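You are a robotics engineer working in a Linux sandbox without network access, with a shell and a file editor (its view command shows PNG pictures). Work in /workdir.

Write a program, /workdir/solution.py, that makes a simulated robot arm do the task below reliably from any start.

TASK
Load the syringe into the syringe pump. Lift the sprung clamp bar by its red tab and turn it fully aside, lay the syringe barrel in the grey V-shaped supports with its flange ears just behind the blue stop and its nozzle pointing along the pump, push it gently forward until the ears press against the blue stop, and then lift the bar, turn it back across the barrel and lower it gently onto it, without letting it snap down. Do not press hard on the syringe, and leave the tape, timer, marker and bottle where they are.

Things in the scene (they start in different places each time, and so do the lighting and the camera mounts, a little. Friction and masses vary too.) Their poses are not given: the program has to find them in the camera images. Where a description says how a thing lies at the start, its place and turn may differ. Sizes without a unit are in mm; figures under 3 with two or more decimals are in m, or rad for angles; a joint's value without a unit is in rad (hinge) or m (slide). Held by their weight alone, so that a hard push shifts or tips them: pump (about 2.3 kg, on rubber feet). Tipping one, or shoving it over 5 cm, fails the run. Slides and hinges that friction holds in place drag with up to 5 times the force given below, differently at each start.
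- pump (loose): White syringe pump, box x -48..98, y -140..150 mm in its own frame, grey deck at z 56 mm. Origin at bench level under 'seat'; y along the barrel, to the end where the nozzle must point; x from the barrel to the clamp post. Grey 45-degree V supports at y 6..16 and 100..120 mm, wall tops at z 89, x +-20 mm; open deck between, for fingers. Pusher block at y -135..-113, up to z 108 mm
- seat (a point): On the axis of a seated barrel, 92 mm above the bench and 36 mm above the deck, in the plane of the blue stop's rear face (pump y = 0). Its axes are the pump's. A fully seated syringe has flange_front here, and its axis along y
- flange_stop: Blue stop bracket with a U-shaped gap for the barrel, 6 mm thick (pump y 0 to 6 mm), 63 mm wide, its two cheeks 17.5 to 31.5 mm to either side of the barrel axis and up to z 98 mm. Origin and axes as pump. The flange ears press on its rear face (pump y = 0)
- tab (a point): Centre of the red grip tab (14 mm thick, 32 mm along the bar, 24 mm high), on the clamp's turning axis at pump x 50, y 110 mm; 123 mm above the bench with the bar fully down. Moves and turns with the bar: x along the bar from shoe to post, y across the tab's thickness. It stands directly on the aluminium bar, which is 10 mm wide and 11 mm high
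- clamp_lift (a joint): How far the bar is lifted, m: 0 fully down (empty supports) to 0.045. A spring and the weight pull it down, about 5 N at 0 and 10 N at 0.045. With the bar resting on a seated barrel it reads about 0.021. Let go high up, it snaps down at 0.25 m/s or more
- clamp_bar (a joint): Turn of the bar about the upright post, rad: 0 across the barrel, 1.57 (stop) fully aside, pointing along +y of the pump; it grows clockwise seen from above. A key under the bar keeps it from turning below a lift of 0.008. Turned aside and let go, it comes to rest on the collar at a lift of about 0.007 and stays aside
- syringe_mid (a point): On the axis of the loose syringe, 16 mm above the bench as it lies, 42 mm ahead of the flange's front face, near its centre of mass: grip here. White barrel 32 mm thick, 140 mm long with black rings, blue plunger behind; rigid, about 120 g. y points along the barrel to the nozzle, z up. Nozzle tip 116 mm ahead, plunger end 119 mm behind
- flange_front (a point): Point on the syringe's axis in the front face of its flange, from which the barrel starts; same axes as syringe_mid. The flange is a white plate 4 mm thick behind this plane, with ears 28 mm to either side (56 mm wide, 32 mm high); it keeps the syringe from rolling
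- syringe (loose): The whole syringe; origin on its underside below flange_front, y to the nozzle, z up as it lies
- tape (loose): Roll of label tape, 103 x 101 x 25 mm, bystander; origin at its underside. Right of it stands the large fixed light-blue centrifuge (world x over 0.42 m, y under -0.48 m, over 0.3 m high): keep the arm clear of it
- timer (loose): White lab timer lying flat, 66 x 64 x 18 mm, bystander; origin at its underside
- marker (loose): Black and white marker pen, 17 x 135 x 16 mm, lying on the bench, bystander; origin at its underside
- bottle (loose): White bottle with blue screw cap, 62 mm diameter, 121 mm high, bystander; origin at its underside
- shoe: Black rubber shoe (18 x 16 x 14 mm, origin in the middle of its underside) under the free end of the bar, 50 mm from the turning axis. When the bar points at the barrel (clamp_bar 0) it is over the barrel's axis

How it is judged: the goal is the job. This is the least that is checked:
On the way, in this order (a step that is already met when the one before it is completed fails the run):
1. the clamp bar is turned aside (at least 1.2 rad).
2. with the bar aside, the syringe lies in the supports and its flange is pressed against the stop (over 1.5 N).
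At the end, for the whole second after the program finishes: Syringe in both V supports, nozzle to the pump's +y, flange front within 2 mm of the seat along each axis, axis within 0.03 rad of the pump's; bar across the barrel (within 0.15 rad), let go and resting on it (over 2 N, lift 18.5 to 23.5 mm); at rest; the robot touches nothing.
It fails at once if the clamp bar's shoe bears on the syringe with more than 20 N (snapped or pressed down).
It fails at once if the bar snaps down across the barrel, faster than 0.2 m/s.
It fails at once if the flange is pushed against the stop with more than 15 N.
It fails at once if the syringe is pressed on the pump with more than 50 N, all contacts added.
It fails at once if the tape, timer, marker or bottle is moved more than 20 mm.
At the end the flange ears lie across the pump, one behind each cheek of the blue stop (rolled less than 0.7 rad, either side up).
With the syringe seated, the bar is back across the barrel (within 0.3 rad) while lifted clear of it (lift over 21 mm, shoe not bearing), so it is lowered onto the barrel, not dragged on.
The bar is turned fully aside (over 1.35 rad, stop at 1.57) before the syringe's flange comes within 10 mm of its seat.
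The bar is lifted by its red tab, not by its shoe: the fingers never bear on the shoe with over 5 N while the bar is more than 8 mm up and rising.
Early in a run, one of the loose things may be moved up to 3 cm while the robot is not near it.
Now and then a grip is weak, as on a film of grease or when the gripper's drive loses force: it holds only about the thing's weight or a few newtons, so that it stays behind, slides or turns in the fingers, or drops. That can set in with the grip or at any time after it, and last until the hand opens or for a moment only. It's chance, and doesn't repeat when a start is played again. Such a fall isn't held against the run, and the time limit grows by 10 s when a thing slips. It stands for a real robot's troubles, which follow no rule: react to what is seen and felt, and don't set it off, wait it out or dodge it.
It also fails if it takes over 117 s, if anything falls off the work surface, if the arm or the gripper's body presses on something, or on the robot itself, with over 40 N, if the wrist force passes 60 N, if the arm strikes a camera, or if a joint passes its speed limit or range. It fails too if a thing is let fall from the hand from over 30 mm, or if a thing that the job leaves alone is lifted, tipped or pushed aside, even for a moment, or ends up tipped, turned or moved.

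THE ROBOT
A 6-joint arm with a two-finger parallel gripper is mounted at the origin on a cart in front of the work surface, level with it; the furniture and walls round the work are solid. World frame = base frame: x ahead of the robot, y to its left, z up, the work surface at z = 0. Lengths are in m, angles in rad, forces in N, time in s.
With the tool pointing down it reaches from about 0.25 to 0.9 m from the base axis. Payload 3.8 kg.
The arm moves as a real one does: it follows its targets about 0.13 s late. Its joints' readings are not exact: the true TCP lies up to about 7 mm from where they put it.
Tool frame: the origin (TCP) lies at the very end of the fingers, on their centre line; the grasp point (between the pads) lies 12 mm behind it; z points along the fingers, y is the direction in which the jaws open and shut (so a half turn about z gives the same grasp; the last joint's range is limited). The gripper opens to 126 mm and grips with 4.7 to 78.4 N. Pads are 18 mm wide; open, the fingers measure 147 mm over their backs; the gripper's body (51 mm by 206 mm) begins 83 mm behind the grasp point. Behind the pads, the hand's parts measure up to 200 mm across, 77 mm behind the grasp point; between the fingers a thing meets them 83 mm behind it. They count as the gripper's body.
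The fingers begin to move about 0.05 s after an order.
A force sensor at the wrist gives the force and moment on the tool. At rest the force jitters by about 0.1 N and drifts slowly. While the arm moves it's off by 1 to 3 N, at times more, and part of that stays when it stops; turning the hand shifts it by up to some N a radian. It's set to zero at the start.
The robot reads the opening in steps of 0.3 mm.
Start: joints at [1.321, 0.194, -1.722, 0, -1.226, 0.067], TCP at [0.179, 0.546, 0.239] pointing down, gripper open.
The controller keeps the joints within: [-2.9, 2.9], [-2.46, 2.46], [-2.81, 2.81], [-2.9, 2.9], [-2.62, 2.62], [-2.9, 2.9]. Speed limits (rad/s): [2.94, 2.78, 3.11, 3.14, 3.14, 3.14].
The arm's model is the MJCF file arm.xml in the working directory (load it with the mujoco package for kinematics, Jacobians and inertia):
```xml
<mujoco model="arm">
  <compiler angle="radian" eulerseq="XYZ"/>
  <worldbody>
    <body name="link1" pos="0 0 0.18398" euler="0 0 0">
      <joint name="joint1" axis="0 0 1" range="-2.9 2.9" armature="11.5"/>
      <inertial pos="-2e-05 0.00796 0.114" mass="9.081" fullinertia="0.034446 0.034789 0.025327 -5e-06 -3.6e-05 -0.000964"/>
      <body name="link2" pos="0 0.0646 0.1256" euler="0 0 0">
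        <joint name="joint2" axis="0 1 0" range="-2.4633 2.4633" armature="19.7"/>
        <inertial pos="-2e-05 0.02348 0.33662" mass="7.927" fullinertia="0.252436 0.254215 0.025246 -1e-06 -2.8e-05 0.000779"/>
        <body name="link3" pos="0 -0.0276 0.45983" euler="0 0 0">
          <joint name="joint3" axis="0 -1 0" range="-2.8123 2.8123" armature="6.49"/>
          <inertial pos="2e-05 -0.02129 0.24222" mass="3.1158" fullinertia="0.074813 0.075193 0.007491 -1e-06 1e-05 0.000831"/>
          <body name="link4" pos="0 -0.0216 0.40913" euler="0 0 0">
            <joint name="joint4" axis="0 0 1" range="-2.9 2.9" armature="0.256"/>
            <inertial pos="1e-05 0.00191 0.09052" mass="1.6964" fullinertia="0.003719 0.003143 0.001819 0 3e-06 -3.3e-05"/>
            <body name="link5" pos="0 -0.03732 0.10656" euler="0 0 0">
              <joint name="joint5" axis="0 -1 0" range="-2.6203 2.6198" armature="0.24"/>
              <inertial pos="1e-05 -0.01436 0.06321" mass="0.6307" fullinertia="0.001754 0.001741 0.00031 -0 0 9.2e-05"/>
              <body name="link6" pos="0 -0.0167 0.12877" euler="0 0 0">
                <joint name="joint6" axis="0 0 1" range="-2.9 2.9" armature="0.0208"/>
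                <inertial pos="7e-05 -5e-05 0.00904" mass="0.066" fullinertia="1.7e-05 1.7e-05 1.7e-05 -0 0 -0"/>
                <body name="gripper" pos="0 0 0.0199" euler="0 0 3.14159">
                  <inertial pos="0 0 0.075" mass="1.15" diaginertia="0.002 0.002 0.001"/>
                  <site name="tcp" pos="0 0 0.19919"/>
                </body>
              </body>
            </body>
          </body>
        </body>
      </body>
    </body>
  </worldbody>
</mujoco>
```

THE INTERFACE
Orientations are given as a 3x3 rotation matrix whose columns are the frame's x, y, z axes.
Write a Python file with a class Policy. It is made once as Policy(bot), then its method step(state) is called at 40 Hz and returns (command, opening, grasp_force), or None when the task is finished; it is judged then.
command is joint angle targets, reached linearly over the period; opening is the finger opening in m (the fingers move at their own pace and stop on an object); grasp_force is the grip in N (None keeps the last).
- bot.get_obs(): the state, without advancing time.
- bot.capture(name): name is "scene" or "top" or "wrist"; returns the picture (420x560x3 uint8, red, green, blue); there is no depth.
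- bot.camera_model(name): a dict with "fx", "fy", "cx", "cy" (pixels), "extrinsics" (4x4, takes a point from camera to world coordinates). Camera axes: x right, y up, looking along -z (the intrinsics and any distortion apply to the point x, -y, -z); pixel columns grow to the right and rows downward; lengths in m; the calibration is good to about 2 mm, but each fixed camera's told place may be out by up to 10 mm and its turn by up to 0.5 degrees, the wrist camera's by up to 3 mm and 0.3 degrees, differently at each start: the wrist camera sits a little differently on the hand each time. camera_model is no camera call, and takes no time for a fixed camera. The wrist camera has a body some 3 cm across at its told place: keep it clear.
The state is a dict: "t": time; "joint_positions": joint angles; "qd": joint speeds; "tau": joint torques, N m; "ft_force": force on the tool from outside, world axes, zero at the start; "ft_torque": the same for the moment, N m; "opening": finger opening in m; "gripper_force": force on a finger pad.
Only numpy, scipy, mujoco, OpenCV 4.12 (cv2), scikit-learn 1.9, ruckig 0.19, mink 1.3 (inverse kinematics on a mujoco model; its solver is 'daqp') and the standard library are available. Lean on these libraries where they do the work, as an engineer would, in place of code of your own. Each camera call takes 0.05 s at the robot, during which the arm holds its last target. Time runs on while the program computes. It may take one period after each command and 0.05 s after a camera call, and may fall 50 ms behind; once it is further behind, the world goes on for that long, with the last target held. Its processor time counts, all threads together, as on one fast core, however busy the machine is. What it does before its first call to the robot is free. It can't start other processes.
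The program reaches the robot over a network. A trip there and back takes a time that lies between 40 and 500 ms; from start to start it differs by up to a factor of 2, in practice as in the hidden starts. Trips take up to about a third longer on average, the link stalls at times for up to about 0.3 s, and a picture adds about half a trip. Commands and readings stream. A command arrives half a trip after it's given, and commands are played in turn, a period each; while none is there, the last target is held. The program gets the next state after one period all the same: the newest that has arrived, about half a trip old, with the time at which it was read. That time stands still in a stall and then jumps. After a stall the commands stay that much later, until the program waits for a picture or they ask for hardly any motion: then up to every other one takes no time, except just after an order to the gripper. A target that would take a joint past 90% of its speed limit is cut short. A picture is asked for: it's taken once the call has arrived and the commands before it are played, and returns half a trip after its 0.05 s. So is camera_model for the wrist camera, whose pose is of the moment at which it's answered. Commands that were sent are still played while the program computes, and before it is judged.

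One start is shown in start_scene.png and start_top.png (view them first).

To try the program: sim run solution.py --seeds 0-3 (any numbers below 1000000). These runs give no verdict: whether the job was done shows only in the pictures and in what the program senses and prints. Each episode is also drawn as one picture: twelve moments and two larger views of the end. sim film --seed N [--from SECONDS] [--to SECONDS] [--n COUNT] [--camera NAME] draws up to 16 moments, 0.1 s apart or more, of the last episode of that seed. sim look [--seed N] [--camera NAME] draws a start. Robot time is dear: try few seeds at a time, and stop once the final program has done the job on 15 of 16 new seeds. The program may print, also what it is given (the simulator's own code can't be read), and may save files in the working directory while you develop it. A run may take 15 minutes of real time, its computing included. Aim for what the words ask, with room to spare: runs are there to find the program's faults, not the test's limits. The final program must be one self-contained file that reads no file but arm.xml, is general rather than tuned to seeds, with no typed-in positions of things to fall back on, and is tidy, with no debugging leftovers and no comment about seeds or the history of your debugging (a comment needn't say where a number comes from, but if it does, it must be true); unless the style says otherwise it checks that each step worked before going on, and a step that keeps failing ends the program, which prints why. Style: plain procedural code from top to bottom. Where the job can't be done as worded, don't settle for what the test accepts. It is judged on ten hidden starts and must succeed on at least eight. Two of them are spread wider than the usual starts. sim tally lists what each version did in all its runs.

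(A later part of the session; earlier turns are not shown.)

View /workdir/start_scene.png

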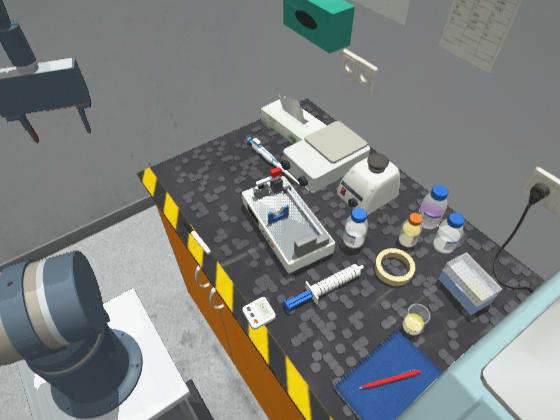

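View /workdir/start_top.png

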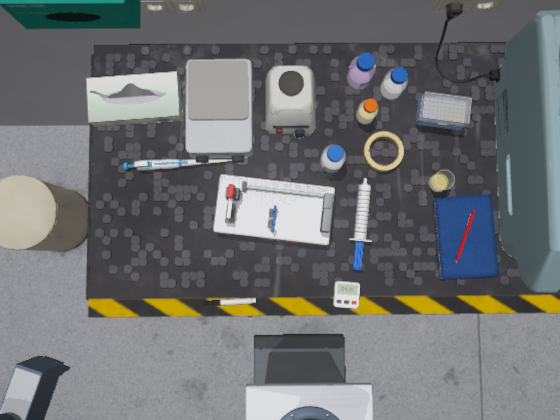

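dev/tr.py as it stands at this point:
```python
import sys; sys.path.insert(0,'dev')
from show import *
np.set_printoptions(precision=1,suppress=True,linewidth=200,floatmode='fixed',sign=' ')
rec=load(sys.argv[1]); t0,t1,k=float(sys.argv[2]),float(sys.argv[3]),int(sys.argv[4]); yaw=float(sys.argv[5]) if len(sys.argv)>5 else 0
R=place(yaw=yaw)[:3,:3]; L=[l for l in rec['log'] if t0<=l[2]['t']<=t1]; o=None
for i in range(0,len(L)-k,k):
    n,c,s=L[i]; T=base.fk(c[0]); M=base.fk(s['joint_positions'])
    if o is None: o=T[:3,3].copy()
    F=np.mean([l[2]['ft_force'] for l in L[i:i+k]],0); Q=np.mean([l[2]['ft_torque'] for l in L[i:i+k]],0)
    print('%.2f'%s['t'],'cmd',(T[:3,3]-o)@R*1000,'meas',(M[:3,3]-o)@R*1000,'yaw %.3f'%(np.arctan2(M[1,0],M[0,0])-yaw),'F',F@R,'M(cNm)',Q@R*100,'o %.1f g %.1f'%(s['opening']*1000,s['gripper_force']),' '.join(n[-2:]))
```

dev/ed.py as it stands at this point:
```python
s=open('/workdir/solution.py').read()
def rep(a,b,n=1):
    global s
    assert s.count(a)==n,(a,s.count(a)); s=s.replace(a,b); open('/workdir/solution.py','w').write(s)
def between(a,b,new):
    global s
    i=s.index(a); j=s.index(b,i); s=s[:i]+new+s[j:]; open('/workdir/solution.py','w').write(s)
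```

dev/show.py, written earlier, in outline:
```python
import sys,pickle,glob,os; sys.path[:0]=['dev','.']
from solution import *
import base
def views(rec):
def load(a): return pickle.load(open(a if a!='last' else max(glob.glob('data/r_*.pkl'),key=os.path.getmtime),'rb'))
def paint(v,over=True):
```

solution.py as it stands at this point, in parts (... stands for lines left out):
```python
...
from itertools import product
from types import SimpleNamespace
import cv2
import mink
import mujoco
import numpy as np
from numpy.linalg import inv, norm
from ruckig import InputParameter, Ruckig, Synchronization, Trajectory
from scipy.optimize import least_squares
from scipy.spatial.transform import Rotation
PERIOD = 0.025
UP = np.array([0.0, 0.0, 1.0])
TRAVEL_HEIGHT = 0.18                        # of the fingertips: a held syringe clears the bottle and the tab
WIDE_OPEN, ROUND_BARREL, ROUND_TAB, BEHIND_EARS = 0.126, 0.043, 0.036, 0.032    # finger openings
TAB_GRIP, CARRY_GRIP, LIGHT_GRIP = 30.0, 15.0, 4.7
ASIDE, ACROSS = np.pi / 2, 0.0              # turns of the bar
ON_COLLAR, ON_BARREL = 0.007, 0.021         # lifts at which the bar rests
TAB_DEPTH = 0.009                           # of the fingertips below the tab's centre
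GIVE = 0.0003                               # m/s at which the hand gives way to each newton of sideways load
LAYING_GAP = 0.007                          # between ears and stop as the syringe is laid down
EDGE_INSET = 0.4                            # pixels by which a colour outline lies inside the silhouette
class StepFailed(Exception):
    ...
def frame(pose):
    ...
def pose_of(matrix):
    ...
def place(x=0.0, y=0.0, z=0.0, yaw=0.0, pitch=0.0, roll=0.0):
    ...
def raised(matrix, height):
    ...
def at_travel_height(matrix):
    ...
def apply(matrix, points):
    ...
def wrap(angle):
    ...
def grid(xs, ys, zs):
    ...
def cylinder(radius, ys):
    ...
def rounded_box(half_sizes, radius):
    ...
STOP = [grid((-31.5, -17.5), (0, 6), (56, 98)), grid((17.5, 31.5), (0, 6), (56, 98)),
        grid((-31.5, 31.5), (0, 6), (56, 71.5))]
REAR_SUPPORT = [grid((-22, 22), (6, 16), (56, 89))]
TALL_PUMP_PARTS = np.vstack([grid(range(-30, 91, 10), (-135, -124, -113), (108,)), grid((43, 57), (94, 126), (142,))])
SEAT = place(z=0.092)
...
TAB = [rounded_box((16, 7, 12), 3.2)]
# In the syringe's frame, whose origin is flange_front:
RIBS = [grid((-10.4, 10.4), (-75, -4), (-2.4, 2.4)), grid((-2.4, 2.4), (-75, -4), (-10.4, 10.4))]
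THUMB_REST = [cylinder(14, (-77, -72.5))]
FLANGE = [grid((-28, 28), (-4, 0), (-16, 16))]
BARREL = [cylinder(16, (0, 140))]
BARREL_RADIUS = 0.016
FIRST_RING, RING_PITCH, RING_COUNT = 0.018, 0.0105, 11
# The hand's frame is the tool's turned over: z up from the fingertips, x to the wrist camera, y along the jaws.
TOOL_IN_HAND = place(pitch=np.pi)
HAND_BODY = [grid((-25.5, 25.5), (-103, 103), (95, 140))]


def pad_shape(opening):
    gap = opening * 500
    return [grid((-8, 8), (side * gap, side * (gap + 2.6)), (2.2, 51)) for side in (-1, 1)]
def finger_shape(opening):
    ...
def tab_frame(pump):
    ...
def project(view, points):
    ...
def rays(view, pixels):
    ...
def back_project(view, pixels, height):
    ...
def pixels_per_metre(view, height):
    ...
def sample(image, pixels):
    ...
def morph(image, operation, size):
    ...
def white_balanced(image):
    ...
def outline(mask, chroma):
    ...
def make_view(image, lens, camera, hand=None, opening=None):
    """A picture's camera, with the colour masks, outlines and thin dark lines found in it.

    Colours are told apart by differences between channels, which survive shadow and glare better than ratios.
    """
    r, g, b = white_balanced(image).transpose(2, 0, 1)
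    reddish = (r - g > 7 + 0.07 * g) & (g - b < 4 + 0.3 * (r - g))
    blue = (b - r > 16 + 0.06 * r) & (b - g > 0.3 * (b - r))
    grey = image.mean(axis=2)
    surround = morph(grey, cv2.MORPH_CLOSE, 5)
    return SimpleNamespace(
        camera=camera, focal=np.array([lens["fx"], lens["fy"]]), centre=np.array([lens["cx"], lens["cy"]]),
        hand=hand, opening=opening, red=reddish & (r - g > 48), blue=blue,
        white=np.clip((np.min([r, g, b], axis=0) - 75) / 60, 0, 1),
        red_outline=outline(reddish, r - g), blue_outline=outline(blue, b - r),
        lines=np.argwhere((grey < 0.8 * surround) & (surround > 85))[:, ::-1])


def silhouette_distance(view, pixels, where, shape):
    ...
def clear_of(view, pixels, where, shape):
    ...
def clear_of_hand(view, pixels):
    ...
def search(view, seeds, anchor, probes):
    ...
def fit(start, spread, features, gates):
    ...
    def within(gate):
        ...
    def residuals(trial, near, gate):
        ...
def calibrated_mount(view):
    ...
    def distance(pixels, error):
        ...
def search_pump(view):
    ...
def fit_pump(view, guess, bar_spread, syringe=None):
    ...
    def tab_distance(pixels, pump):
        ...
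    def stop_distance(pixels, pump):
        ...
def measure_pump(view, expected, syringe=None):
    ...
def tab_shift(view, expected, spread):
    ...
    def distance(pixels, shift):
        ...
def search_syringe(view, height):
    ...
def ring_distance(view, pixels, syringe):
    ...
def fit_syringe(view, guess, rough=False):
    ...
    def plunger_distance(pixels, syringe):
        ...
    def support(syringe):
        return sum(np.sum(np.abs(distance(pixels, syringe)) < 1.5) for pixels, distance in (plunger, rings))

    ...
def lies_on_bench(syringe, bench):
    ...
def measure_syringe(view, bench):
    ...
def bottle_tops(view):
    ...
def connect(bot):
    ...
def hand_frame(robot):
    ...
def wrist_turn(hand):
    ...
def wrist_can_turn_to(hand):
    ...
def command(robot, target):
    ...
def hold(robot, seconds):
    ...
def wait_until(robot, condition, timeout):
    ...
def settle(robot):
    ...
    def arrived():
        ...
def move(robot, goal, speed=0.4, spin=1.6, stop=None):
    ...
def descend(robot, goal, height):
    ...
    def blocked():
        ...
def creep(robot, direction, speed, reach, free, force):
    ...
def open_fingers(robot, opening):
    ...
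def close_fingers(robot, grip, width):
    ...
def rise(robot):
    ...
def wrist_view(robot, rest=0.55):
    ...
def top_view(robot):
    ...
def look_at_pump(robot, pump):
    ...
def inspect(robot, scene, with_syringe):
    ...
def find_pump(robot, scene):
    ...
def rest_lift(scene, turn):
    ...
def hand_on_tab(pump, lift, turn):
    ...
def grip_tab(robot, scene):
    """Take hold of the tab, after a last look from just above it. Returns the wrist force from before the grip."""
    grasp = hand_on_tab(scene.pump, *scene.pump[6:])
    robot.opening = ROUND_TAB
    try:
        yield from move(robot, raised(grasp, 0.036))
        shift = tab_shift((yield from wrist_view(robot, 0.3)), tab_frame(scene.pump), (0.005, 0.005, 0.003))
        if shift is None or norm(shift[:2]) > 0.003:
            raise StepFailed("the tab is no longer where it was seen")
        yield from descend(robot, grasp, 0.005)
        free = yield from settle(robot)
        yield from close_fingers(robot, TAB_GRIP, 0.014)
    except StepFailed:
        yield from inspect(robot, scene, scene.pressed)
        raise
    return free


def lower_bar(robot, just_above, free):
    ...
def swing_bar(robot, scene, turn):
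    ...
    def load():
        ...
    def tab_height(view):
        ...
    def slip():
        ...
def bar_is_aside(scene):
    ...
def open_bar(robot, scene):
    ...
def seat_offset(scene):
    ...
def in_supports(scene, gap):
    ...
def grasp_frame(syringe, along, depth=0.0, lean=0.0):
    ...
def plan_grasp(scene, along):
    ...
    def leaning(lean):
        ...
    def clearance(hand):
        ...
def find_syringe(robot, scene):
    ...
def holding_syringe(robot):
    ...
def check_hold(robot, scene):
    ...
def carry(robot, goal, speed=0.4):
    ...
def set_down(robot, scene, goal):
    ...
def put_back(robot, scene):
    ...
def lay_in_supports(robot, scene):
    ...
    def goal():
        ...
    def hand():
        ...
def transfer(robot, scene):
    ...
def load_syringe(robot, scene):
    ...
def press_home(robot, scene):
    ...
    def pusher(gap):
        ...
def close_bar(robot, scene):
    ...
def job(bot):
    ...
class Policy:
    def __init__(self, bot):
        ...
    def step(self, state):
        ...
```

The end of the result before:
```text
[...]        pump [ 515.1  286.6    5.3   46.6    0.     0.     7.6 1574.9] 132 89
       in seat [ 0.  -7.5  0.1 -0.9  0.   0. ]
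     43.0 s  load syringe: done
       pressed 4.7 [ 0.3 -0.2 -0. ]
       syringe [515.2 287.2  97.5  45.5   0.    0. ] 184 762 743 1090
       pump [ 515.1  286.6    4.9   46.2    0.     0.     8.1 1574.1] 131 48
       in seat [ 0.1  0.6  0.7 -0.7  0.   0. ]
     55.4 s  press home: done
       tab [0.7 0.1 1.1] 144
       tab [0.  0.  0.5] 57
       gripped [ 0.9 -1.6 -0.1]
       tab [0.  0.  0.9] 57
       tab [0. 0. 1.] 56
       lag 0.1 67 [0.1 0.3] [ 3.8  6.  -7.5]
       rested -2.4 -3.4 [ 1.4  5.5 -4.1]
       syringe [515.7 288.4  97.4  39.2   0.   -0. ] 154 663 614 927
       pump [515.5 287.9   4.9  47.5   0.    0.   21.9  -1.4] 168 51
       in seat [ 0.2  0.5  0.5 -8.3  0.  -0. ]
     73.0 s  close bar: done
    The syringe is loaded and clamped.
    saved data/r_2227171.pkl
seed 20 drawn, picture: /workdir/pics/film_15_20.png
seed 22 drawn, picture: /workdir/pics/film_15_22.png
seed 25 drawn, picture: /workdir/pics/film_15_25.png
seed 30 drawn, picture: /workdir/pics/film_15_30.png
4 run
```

```bash
cd /workdir && python dev/tr.py data/r_2227227.pkl 31.5 39.5 6 | cut -c1-175; python dev/show.py data/r_2227482.pkl 9,10,11,12,13,14,15,16,17,18,19,20 x
```

View /workdir/m.png

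```text
31.52 cmd [ 0.0  0.0  0.0] meas [  0.8   0.4  34.8] yaw -1.498 F [ 0.2  0.3  0.1] M(cNm) [-1.0 -1.1  1.1] o 31.6 g 15.0 move:508 command:468
31.66 cmd [  0.0   0.0 -22.1] meas [  3.0   1.5  27.8] yaw -1.497 F [-0.1 -0.1 -0.4] M(cNm) [-1.1 -4.0 -0.3] o 31.6 g 15.0 move:508 command:468
31.82 cmd [  0.0   0.0 -32.8] meas [ 0.3  0.2  1.2] yaw -1.497 F [ 0.1 -0.0 -1.7] M(cNm) [-2.4 -0.6 -0.1] o 31.6 g 15.0 move:508 command:468
31.96 cmd [  0.0   0.0 -33.1] meas [ -1.0  -0.4 -21.3] yaw -1.497 F [-0.1 -0.3 -2.1] M(cNm) [-2.3 -1.8 -0.6] o 31.6 g 15.0 wrist_view:567 hold:475
32.11 cmd [  0.0   0.0 -33.1] meas [ -1.4  -0.7 -33.5] yaw -1.497 F [ 0.1  0.0 -1.5] M(cNm) [-1.0 -1.0 -0.4] o 31.6 g 15.0 wrist_view:567 hold:475
32.26 cmd [  0.0   0.0 -33.1] meas [ -0.5  -0.2 -34.0] yaw -1.497 F [ 0.0 -0.2 -1.2] M(cNm) [-1.7 -1.3 -0.1] o 31.6 g 15.0 wrist_view:567 hold:475
32.41 cmd [  0.0   0.0 -33.1] meas [ -0.3  -0.1 -34.0] yaw -1.497 F [ 0.1 -0.3 -1.2] M(cNm) [-1.4 -0.8 -0.7] o 31.6 g 15.0 wrist_view:567 hold:475
32.93 cmd [  0.0  -0.0 -35.0] meas [ -0.3  -0.1 -34.0] yaw -1.497 F [ 0.0 -0.3 -1.2] M(cNm) [-1.3 -1.3 -0.7] o 31.6 g 15.0 move:508 command:468
33.08 cmd [  0.1  -0.2 -39.5] meas [ -0.3  -0.1 -34.0] yaw -1.497 F [-0.1 -0.3 -1.1] M(cNm) [-2.2 -0.5 -1.2] o 31.9 g 4.7 move:508 command:468
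33.23 cmd [  0.1  -0.3 -44.0] meas [  1.1   0.6 -34.0] yaw -1.497 F [ 0.1 -0.1 -0.9] M(cNm) [-1.8 -1.9 -0.6] o 31.9 g 4.7 move:508 command:468
33.38 cmd [  0.1  -0.4 -48.5] meas [  1.5   0.8 -36.0] yaw -1.497 F [ 0.2  0.1 -0.9] M(cNm) [-1.5 -0.7 -0.5] o 31.9 g 4.7 move:508 command:468
33.52 cmd [  0.1  -0.4 -50.1] meas [  0.6   0.3 -42.1] yaw -1.497 F [ 0.4  0.1 -0.4] M(cNm) [-1.4  8.3 -0.1] o 31.9 g 4.7 wait_until:484 hold:475
33.67 cmd [  0.1  -0.4 -50.1] meas [ -0.1  -0.0 -48.0] yaw -1.497 F [-0.4  0.2  1.2] M(cNm) [-1.0  8.5 -0.1] o 31.6 g 4.8 wait_until:484 hold:475
33.83 cmd [  0.1  -0.4 -50.1] meas [ -0.2  -0.1 -50.2] yaw -1.497 F [-0.5  0.2  0.7] M(cNm) [-3.7 13.0 -0.4] o 31.9 g 4.7 settle:493 hold:475
33.98 cmd [  0.1  -0.4 -50.2] meas [ -0.2  -0.0 -50.2] yaw -1.497 F [-1.7  0.5  0.6] M(cNm) [ 2.8 35.0 -1.2] o 31.9 g 4.7 creep:538 command:468
34.12 cmd [  0.1  -0.4 -50.7] meas [ -0.0  -0.3 -50.2] yaw -1.496 F [-1.8  0.4  0.5] M(cNm) [ 1.6 36.8 -0.8] o 31.9 g 4.7 creep:538 command:468
34.27 cmd [  0.1  -0.4 -51.1] meas [ -0.0  -0.3 -50.2] yaw -1.496 F [-1.8  0.3  0.5] M(cNm) [-0.0 37.9 -0.9] o 31.9 g 4.7 creep:538 command:468
34.42 cmd [  0.1  -0.4 -51.6] meas [  0.3  -0.1 -50.2] yaw -1.496 F [-1.5  0.3  0.7] M(cNm) [-3.6 33.7 -1.3] o 31.9 g 4.7 creep:538 command:468
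34.58 cmd [  0.1  -0.4 -52.0] meas [  0.3  -0.2 -50.7] yaw -1.496 F [-1.0  0.4  0.7] M(cNm) [-0.4 22.5 -0.5] o 31.9 g 4.7 creep:538 command:468
34.73 cmd [  0.1  -0.4 -52.5] meas [  0.0  -0.3 -51.7] yaw -1.496 F [-1.2  0.2  0.6] M(cNm) [ 0.9 28.1 -0.2] o 31.9 g 4.7 creep:538 command:468
34.88 cmd [  0.1  -0.4 -52.9] meas [  0.1  -0.7 -52.1] yaw -1.498 F [-1.5  0.1  0.5] M(cNm) [-1.0 36.2  0.6] o 31.9 g 4.7 creep:538 command:468
35.02 cmd [  0.1  -0.4 -53.4] meas [  0.4  -0.7 -52.3] yaw -1.498 F [-1.3  0.0  0.5] M(cNm) [-2.5 32.5  0.2] o 31.9 g 4.7 creep:538 command:468
35.17 cmd [  0.1  -0.4 -53.8] meas [  0.4  -0.8 -52.9] yaw -1.498 F [-0.7  0.3  0.4] M(cNm) [  3.3  19.7   0.4] o 31.9 g 4.7 creep:538 command:468
35.33 cmd [  0.1  -0.4 -54.3] meas [  0.2  -0.9 -53.5] yaw -1.498 F [-1.1  0.1  0.6] M(cNm) [-1.7 27.8  1.0] o 31.9 g 4.7 creep:538 command:468
35.48 cmd [  0.1  -0.4 -54.7] meas [  0.2  -0.9 -53.8] yaw -1.498 F [-1.5  0.1  0.6] M(cNm) [-3.4 33.3  0.5] o 31.9 g 4.7 creep:538 command:468
35.62 cmd [  0.1  -0.4 -55.2] meas [  0.2  -0.9 -54.3] yaw -1.498 F [-1.4  0.1  0.6] M(cNm) [-3.3 35.1  0.7] o 31.9 g 4.7 creep:538 command:468
35.77 cmd [  0.1  -0.4 -55.6] meas [  0.2  -0.8 -54.7] yaw -1.498 F [-1.6  0.1  0.4] M(cNm) [-2.5 35.7  1.0] o 31.9 g 4.7 creep:538 command:468
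35.93 cmd [  0.1  -0.4 -56.1] meas [  0.3  -0.8 -55.2] yaw -1.498 F [-1.5  0.1  0.5] M(cNm) [-2.3 35.1  1.3] o 31.9 g 4.7 creep:538 command:468
36.08 cmd [  0.1  -0.4 -56.5] meas [  0.3  -0.8 -55.6] yaw -1.498 F [-1.5  0.1  0.5] M(cNm) [-2.5 35.3  0.7] o 31.9 g 4.7 creep:538 command:468
36.23 cmd [  0.1  -0.4 -57.0] meas [  0.3  -0.8 -56.0] yaw -1.498 F [-1.6  0.0  0.5] M(cNm) [-2.3 35.3  1.3] o 31.9 g 4.7 creep:538 command:468
36.38 cmd [  0.1  -0.4 -57.4] meas [  0.3  -0.8 -56.5] yaw -1.498 F [-1.6  0.0  0.4] M(cNm) [-2.1 35.7  1.2] o 31.9 g 4.7 creep:538 command:468
36.52 cmd [  0.1  -0.4 -57.9] meas [  0.3  -0.8 -56.9] yaw -1.498 F [-1.5  0.1  0.5] M(cNm) [-2.9 35.4  0.7] o 31.9 g 4.7 creep:538 command:468
36.68 cmd [  0.1  -0.4 -58.3] meas [  0.3  -0.8 -57.4] yaw -1.498 F [-1.6 -0.0  0.6] M(cNm) [-3.0 34.5  0.9] o 31.9 g 4.7 creep:538 command:468
36.83 cmd [  0.1  -0.4 -58.8] meas [  0.3  -0.8 -57.8] yaw -1.498 F [-1.4 -0.0  0.7] M(cNm) [-3.2 33.9  0.8] o 31.9 g 4.7 creep:538 command:468
36.98 cmd [  0.1  -0.4 -59.2] meas [  0.3  -0.8 -58.3] yaw -1.498 F [-1.5  0.1  1.0] M(cNm) [-2.9 33.6  0.6] o 31.9 g 4.7 creep:538 command:468
37.12 cmd [  0.1  -0.4 -59.7] meas [  0.3  -0.8 -58.7] yaw -1.498 F [-1.4  0.2  0.9] M(cNm) [-3.4 32.7  1.4] o 31.9 g 4.7 creep:538 command:468
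37.28 cmd [  0.1  -0.4 -60.1] meas [  0.3  -0.8 -59.2] yaw -1.498 F [-1.6  0.2  0.8] M(cNm) [-3.2 33.2  1.1] o 31.9 g 4.7 creep:538 command:468
37.42 cmd [  0.1  -0.4 -60.6] meas [  0.3  -0.8 -59.6] yaw -1.498 F [-1.5  0.1  1.0] M(cNm) [-3.3 33.2  1.3] o 31.9 g 4.7 creep:538 command:468
37.58 cmd [  0.1  -0.4 -61.0] meas [  0.3  -0.8 -60.1] yaw -1.498 F [-1.6 -0.1  0.9] M(cNm) [-3.7 32.7  0.6] o 31.9 g 4.7 creep:538 command:468
37.73 cmd [  0.1  -0.4 -61.5] meas [  0.3  -0.8 -60.5] yaw -1.498 F [-1.6  0.3  1.0] M(cNm) [-3.2 32.6  0.8] o 31.9 g 4.7 creep:538 command:468
37.88 cmd [  0.1  -0.4 -61.9] meas [  0.3  -0.8 -61.0] yaw -1.498 F [-1.6  0.2  1.0] M(cNm) [-3.4 31.4  1.0] o 31.9 g 4.7 creep:538 command:468
38.02 cmd [  0.1  -0.4 -62.4] meas [  0.3  -0.8 -61.4] yaw -1.498 F [-1.6  0.2  1.1] M(cNm) [-3.5 31.8  1.2] o 31.9 g 4.7 creep:538 command:468
38.18 cmd [  0.1  -0.4 -62.8] meas [  0.3  -0.8 -61.9] yaw -1.498 F [-1.6  0.1  1.1] M(cNm) [-4.1 31.4  0.6] o 31.9 g 4.7 creep:538 command:468
38.33 cmd [  0.1  -0.4 -63.3] meas [  0.3  -0.8 -62.4] yaw -1.498 F [-1.6  0.0  1.1] M(cNm) [-3.7 31.6  0.8] o 31.9 g 4.7 creep:538 command:468
38.48 cmd [  0.1  -0.4 -63.7] meas [  0.3  -0.8 -62.8] yaw -1.498 F [-1.6 -0.1  0.9] M(cNm) [-3.5 31.4  0.5] o 31.9 g 4.7 creep:538 command:468
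38.63 cmd [  0.1  -0.4 -64.2] meas [  0.3  -0.8 -63.2] yaw -1.498 F [-1.7 -0.0  0.9] M(cNm) [-3.3 31.7  0.6] o 31.9 g 4.7 creep:538 command:468
38.77 cmd [  0.1  -0.4 -64.2] meas [  0.3  -0.8 -63.7] yaw -1.498 F [-1.0 -0.0  0.6] M(cNm) [-3.0 16.8  0.4] o 31.9 g 4.7 wait_until:484 hold:475
38.93 cmd [  0.1  -0.4 -64.2] meas [  0.6  -0.6 -64.1] yaw -1.498 F [ 0.1  0.1  0.4] M(cNm) [-1.2 -2.1  0.7] o 40.0 g 0.0 wait_until:484 hold:475
39.08 cmd [  0.1  -0.4 -61.6] meas [  0.6  -0.6 -64.1] yaw -1.498 F [ 0.1  0.1  0.4] M(cNm) [-1.0 -2.0  0.6] o 43.0 g 0.0 move:508 command:468
39.23 cmd [  0.1  -0.4 -40.9] meas [  0.6  -0.6 -64.1] yaw -1.498 F [ 0.3  0.2  0.4] M(cNm) [-0.1 -3.4  0.4] o 43.0 g 0.0 move:508 command:468
```

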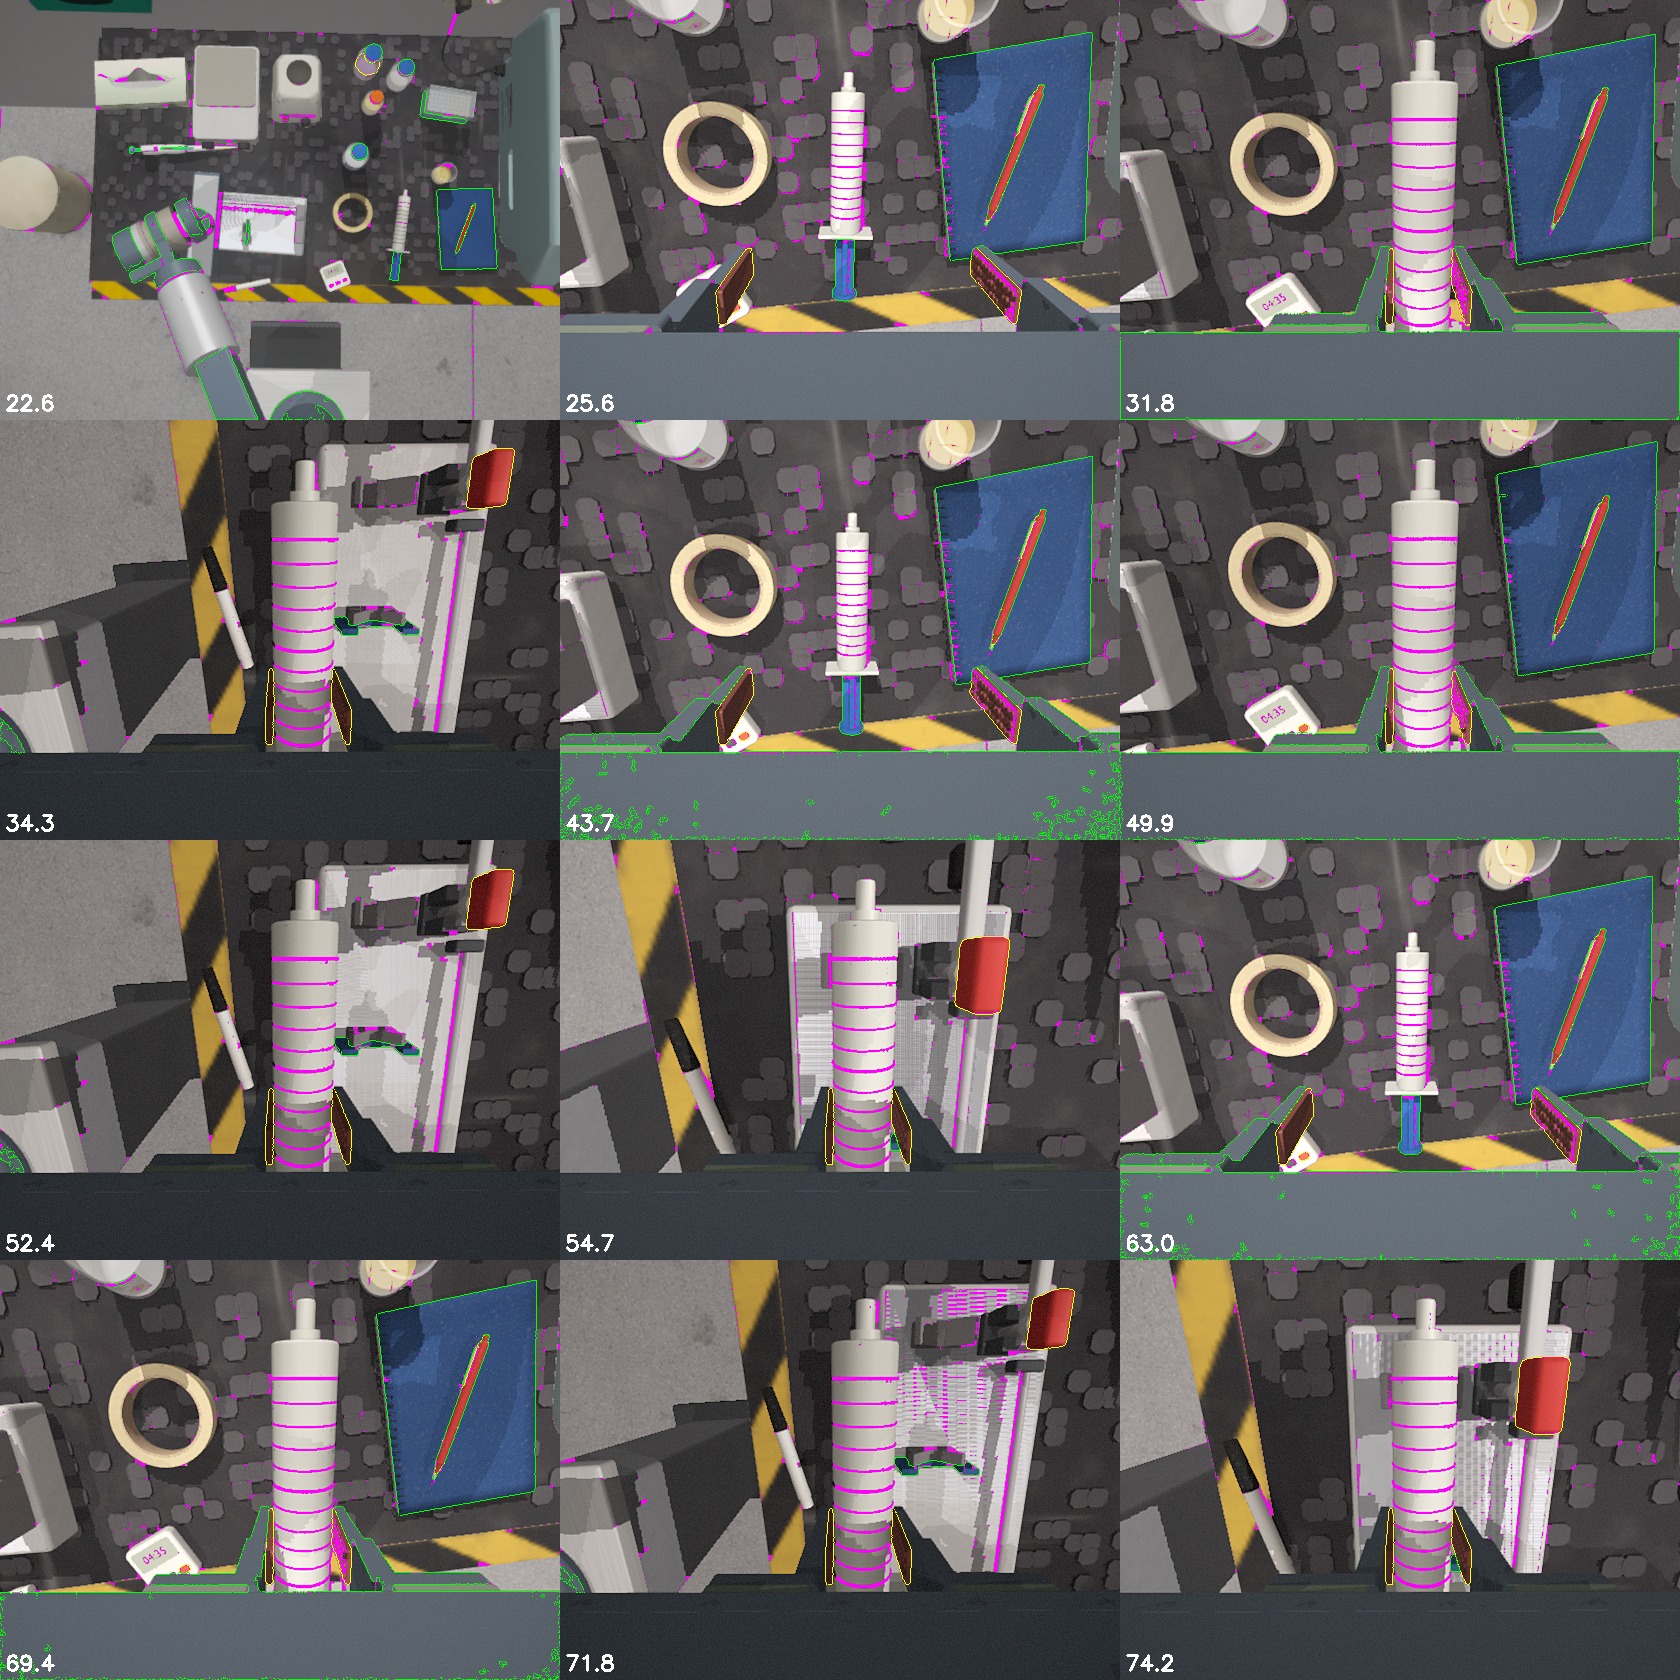

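```bash
cd /workdir && python - <<'E'
import sys; sys.path.insert(0,'dev')
from ed import *
rep('''FIRST_RING, RING_PITCH, RING_COUNT = 0.018, 0.0105, 11
''','''FIRST_RING, RING_PITCH, RING_COUNT = 0.018, 0.0105, 11
RING_TOPS = grid((-4, -2, 0, 2, 4), 1000 * (FIRST_RING + RING_PITCH * np.arange(RING_COUNT)), (15.8,))
''')
rep('''    surround = morph(grey, cv2.MORPH_CLOSE, 5)
''','''    surround = morph(grey, cv2.MORPH_CLOSE, 5)
    lined = (grey < 0.8 * surround) & (surround > 85)
''')
rep('''lines=np.argwhere((grey < 0.8 * surround) & (surround > 85))[:, ::-1])''','''lines=np.argwhere(lined)[:, ::-1], unlined=morph(~lined, cv2.MORPH_ERODE, 5))''')
rep('''        return sum(np.sum(np.abs(distance(pixels, syringe)) < 1.5) for pixels, distance in (plunger, rings))
''','''        """The pixels that agree with a pose, less a penalty for rings that should be seen there but are not."""
        agreeing = sum(np.sum(np.abs(distance(pixels, syringe)) < 1.5) for pixels, distance in (plunger, rings))
        tops = clear_of_hand(view, project(view, apply(frame(syringe), RING_TOPS)))
        return agreeing - (12 * sample(view.unlined, tops[None]).sum() if len(tops) else 0)
''')
rep("norm(shift[:2]) > 0.003","norm(shift[:2]) > 0.004")
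E
cat > dev/alias.py <<'E'
import sys,io,contextlib,glob; sys.path.insert(0,'dev')
from show import *
for f in sorted(glob.glob('data/r_22[12]*.pkl')):
    V=views(load(f)); out=[]
    for v in V:
        if v.hand is None or not 0.027<v.opening<0.035: continue
        with contextlib.redirect_stdout(io.StringIO()):
            best=[]
            for yaw in (np.pi/2,-np.pi/2):
                g=inv(place(y=0.044,z=-0.010,yaw=yaw)); best.append(fit_syringe(v,pose_of(v.hand@g)))
            s,sup=max(best,key=lambda b:b[1])
            if s is None: out.append('None'); continue
            r=[]
            for n in (-1,0,1):
                s2,_=fit_syringe(v,pose_of(frame(s)@place(y=n*0.0105+0.002)))
                r.append(None if s2 is None else round(pose_of(inv(v.hand)@frame(s2))[0]*1000))
        tops=[sample(v.unlined,clear_of_hand(v,project(v,apply(frame(s)@place(y=n*.0105),RING_TOPS)))[None]).sum().round() for n in(-1,0,1)]
        out.append(f'{r}{[int(t) for t in tops]}')
    print(f[-11:-4],' '.join(out))
E
python dev/alias.py
```

```text
2216148 [-65, -65, -65][0, 0, 5] [76, 76, 76][0, 0, 0] [76, 76, 76][0, 0, 0]
2218043 [-44, -44, -44][0, 0, 5] [-44, -44, -44][0, 0, 5] [-44, -44, -44][0, 0, 5]
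2218966 [59, 59, 59][5, 0, 0] [-83, -83, -65][5, 5, 7] None
2219610 [-45, -45, -45][0, 0, 5] [-45, -45, -45][0, 0, 5] [-45, -45, -45][0, 0, 5]
2225477 [44, 43, 44][4, 0, 0] [43, 43, 43][5, 0, 0] [43, 43, 43][5, 0, 0]
2225527 [43, 43, 43][5, 0, 0] [43, 43, 43][5, 0, 0] [43, 43, 43][5, 0, 0]
2225535 [43, 42, 43][5, 0, 0] [42, 42, 42][5, 0, 0] [42, 43, 42][4, 0, 0]
2227101 [44, 44, 44][5, 0, 0] [44, 44, 44][5, 0, 0] [43, 43, 44][5, 0, 0]
2227171 [42, 42, 42][5, 0, 0] [42, 42, 42][5, 0, 0] [42, 42, 42][5, 0, 0]
2227227 [43, 43, 43][5, 0, 0] [43, 43, 43][5, 0, 0] [42, 42, 42][5, 0, 0]
2227482 [-44, -44, -44][0, 0, 5] [-44, -44, -44][0, 0, 5] [-44, -44, -44][0, 0, 5] [-44, -44, -44][0, 0, 5] [-44, -44, -44][0, 0, 5] [-44, -44, -44][0, 0, 5] [-44, -44, -44][0, 0, 5] [-44, -44, -44][0, 0, 5]
```

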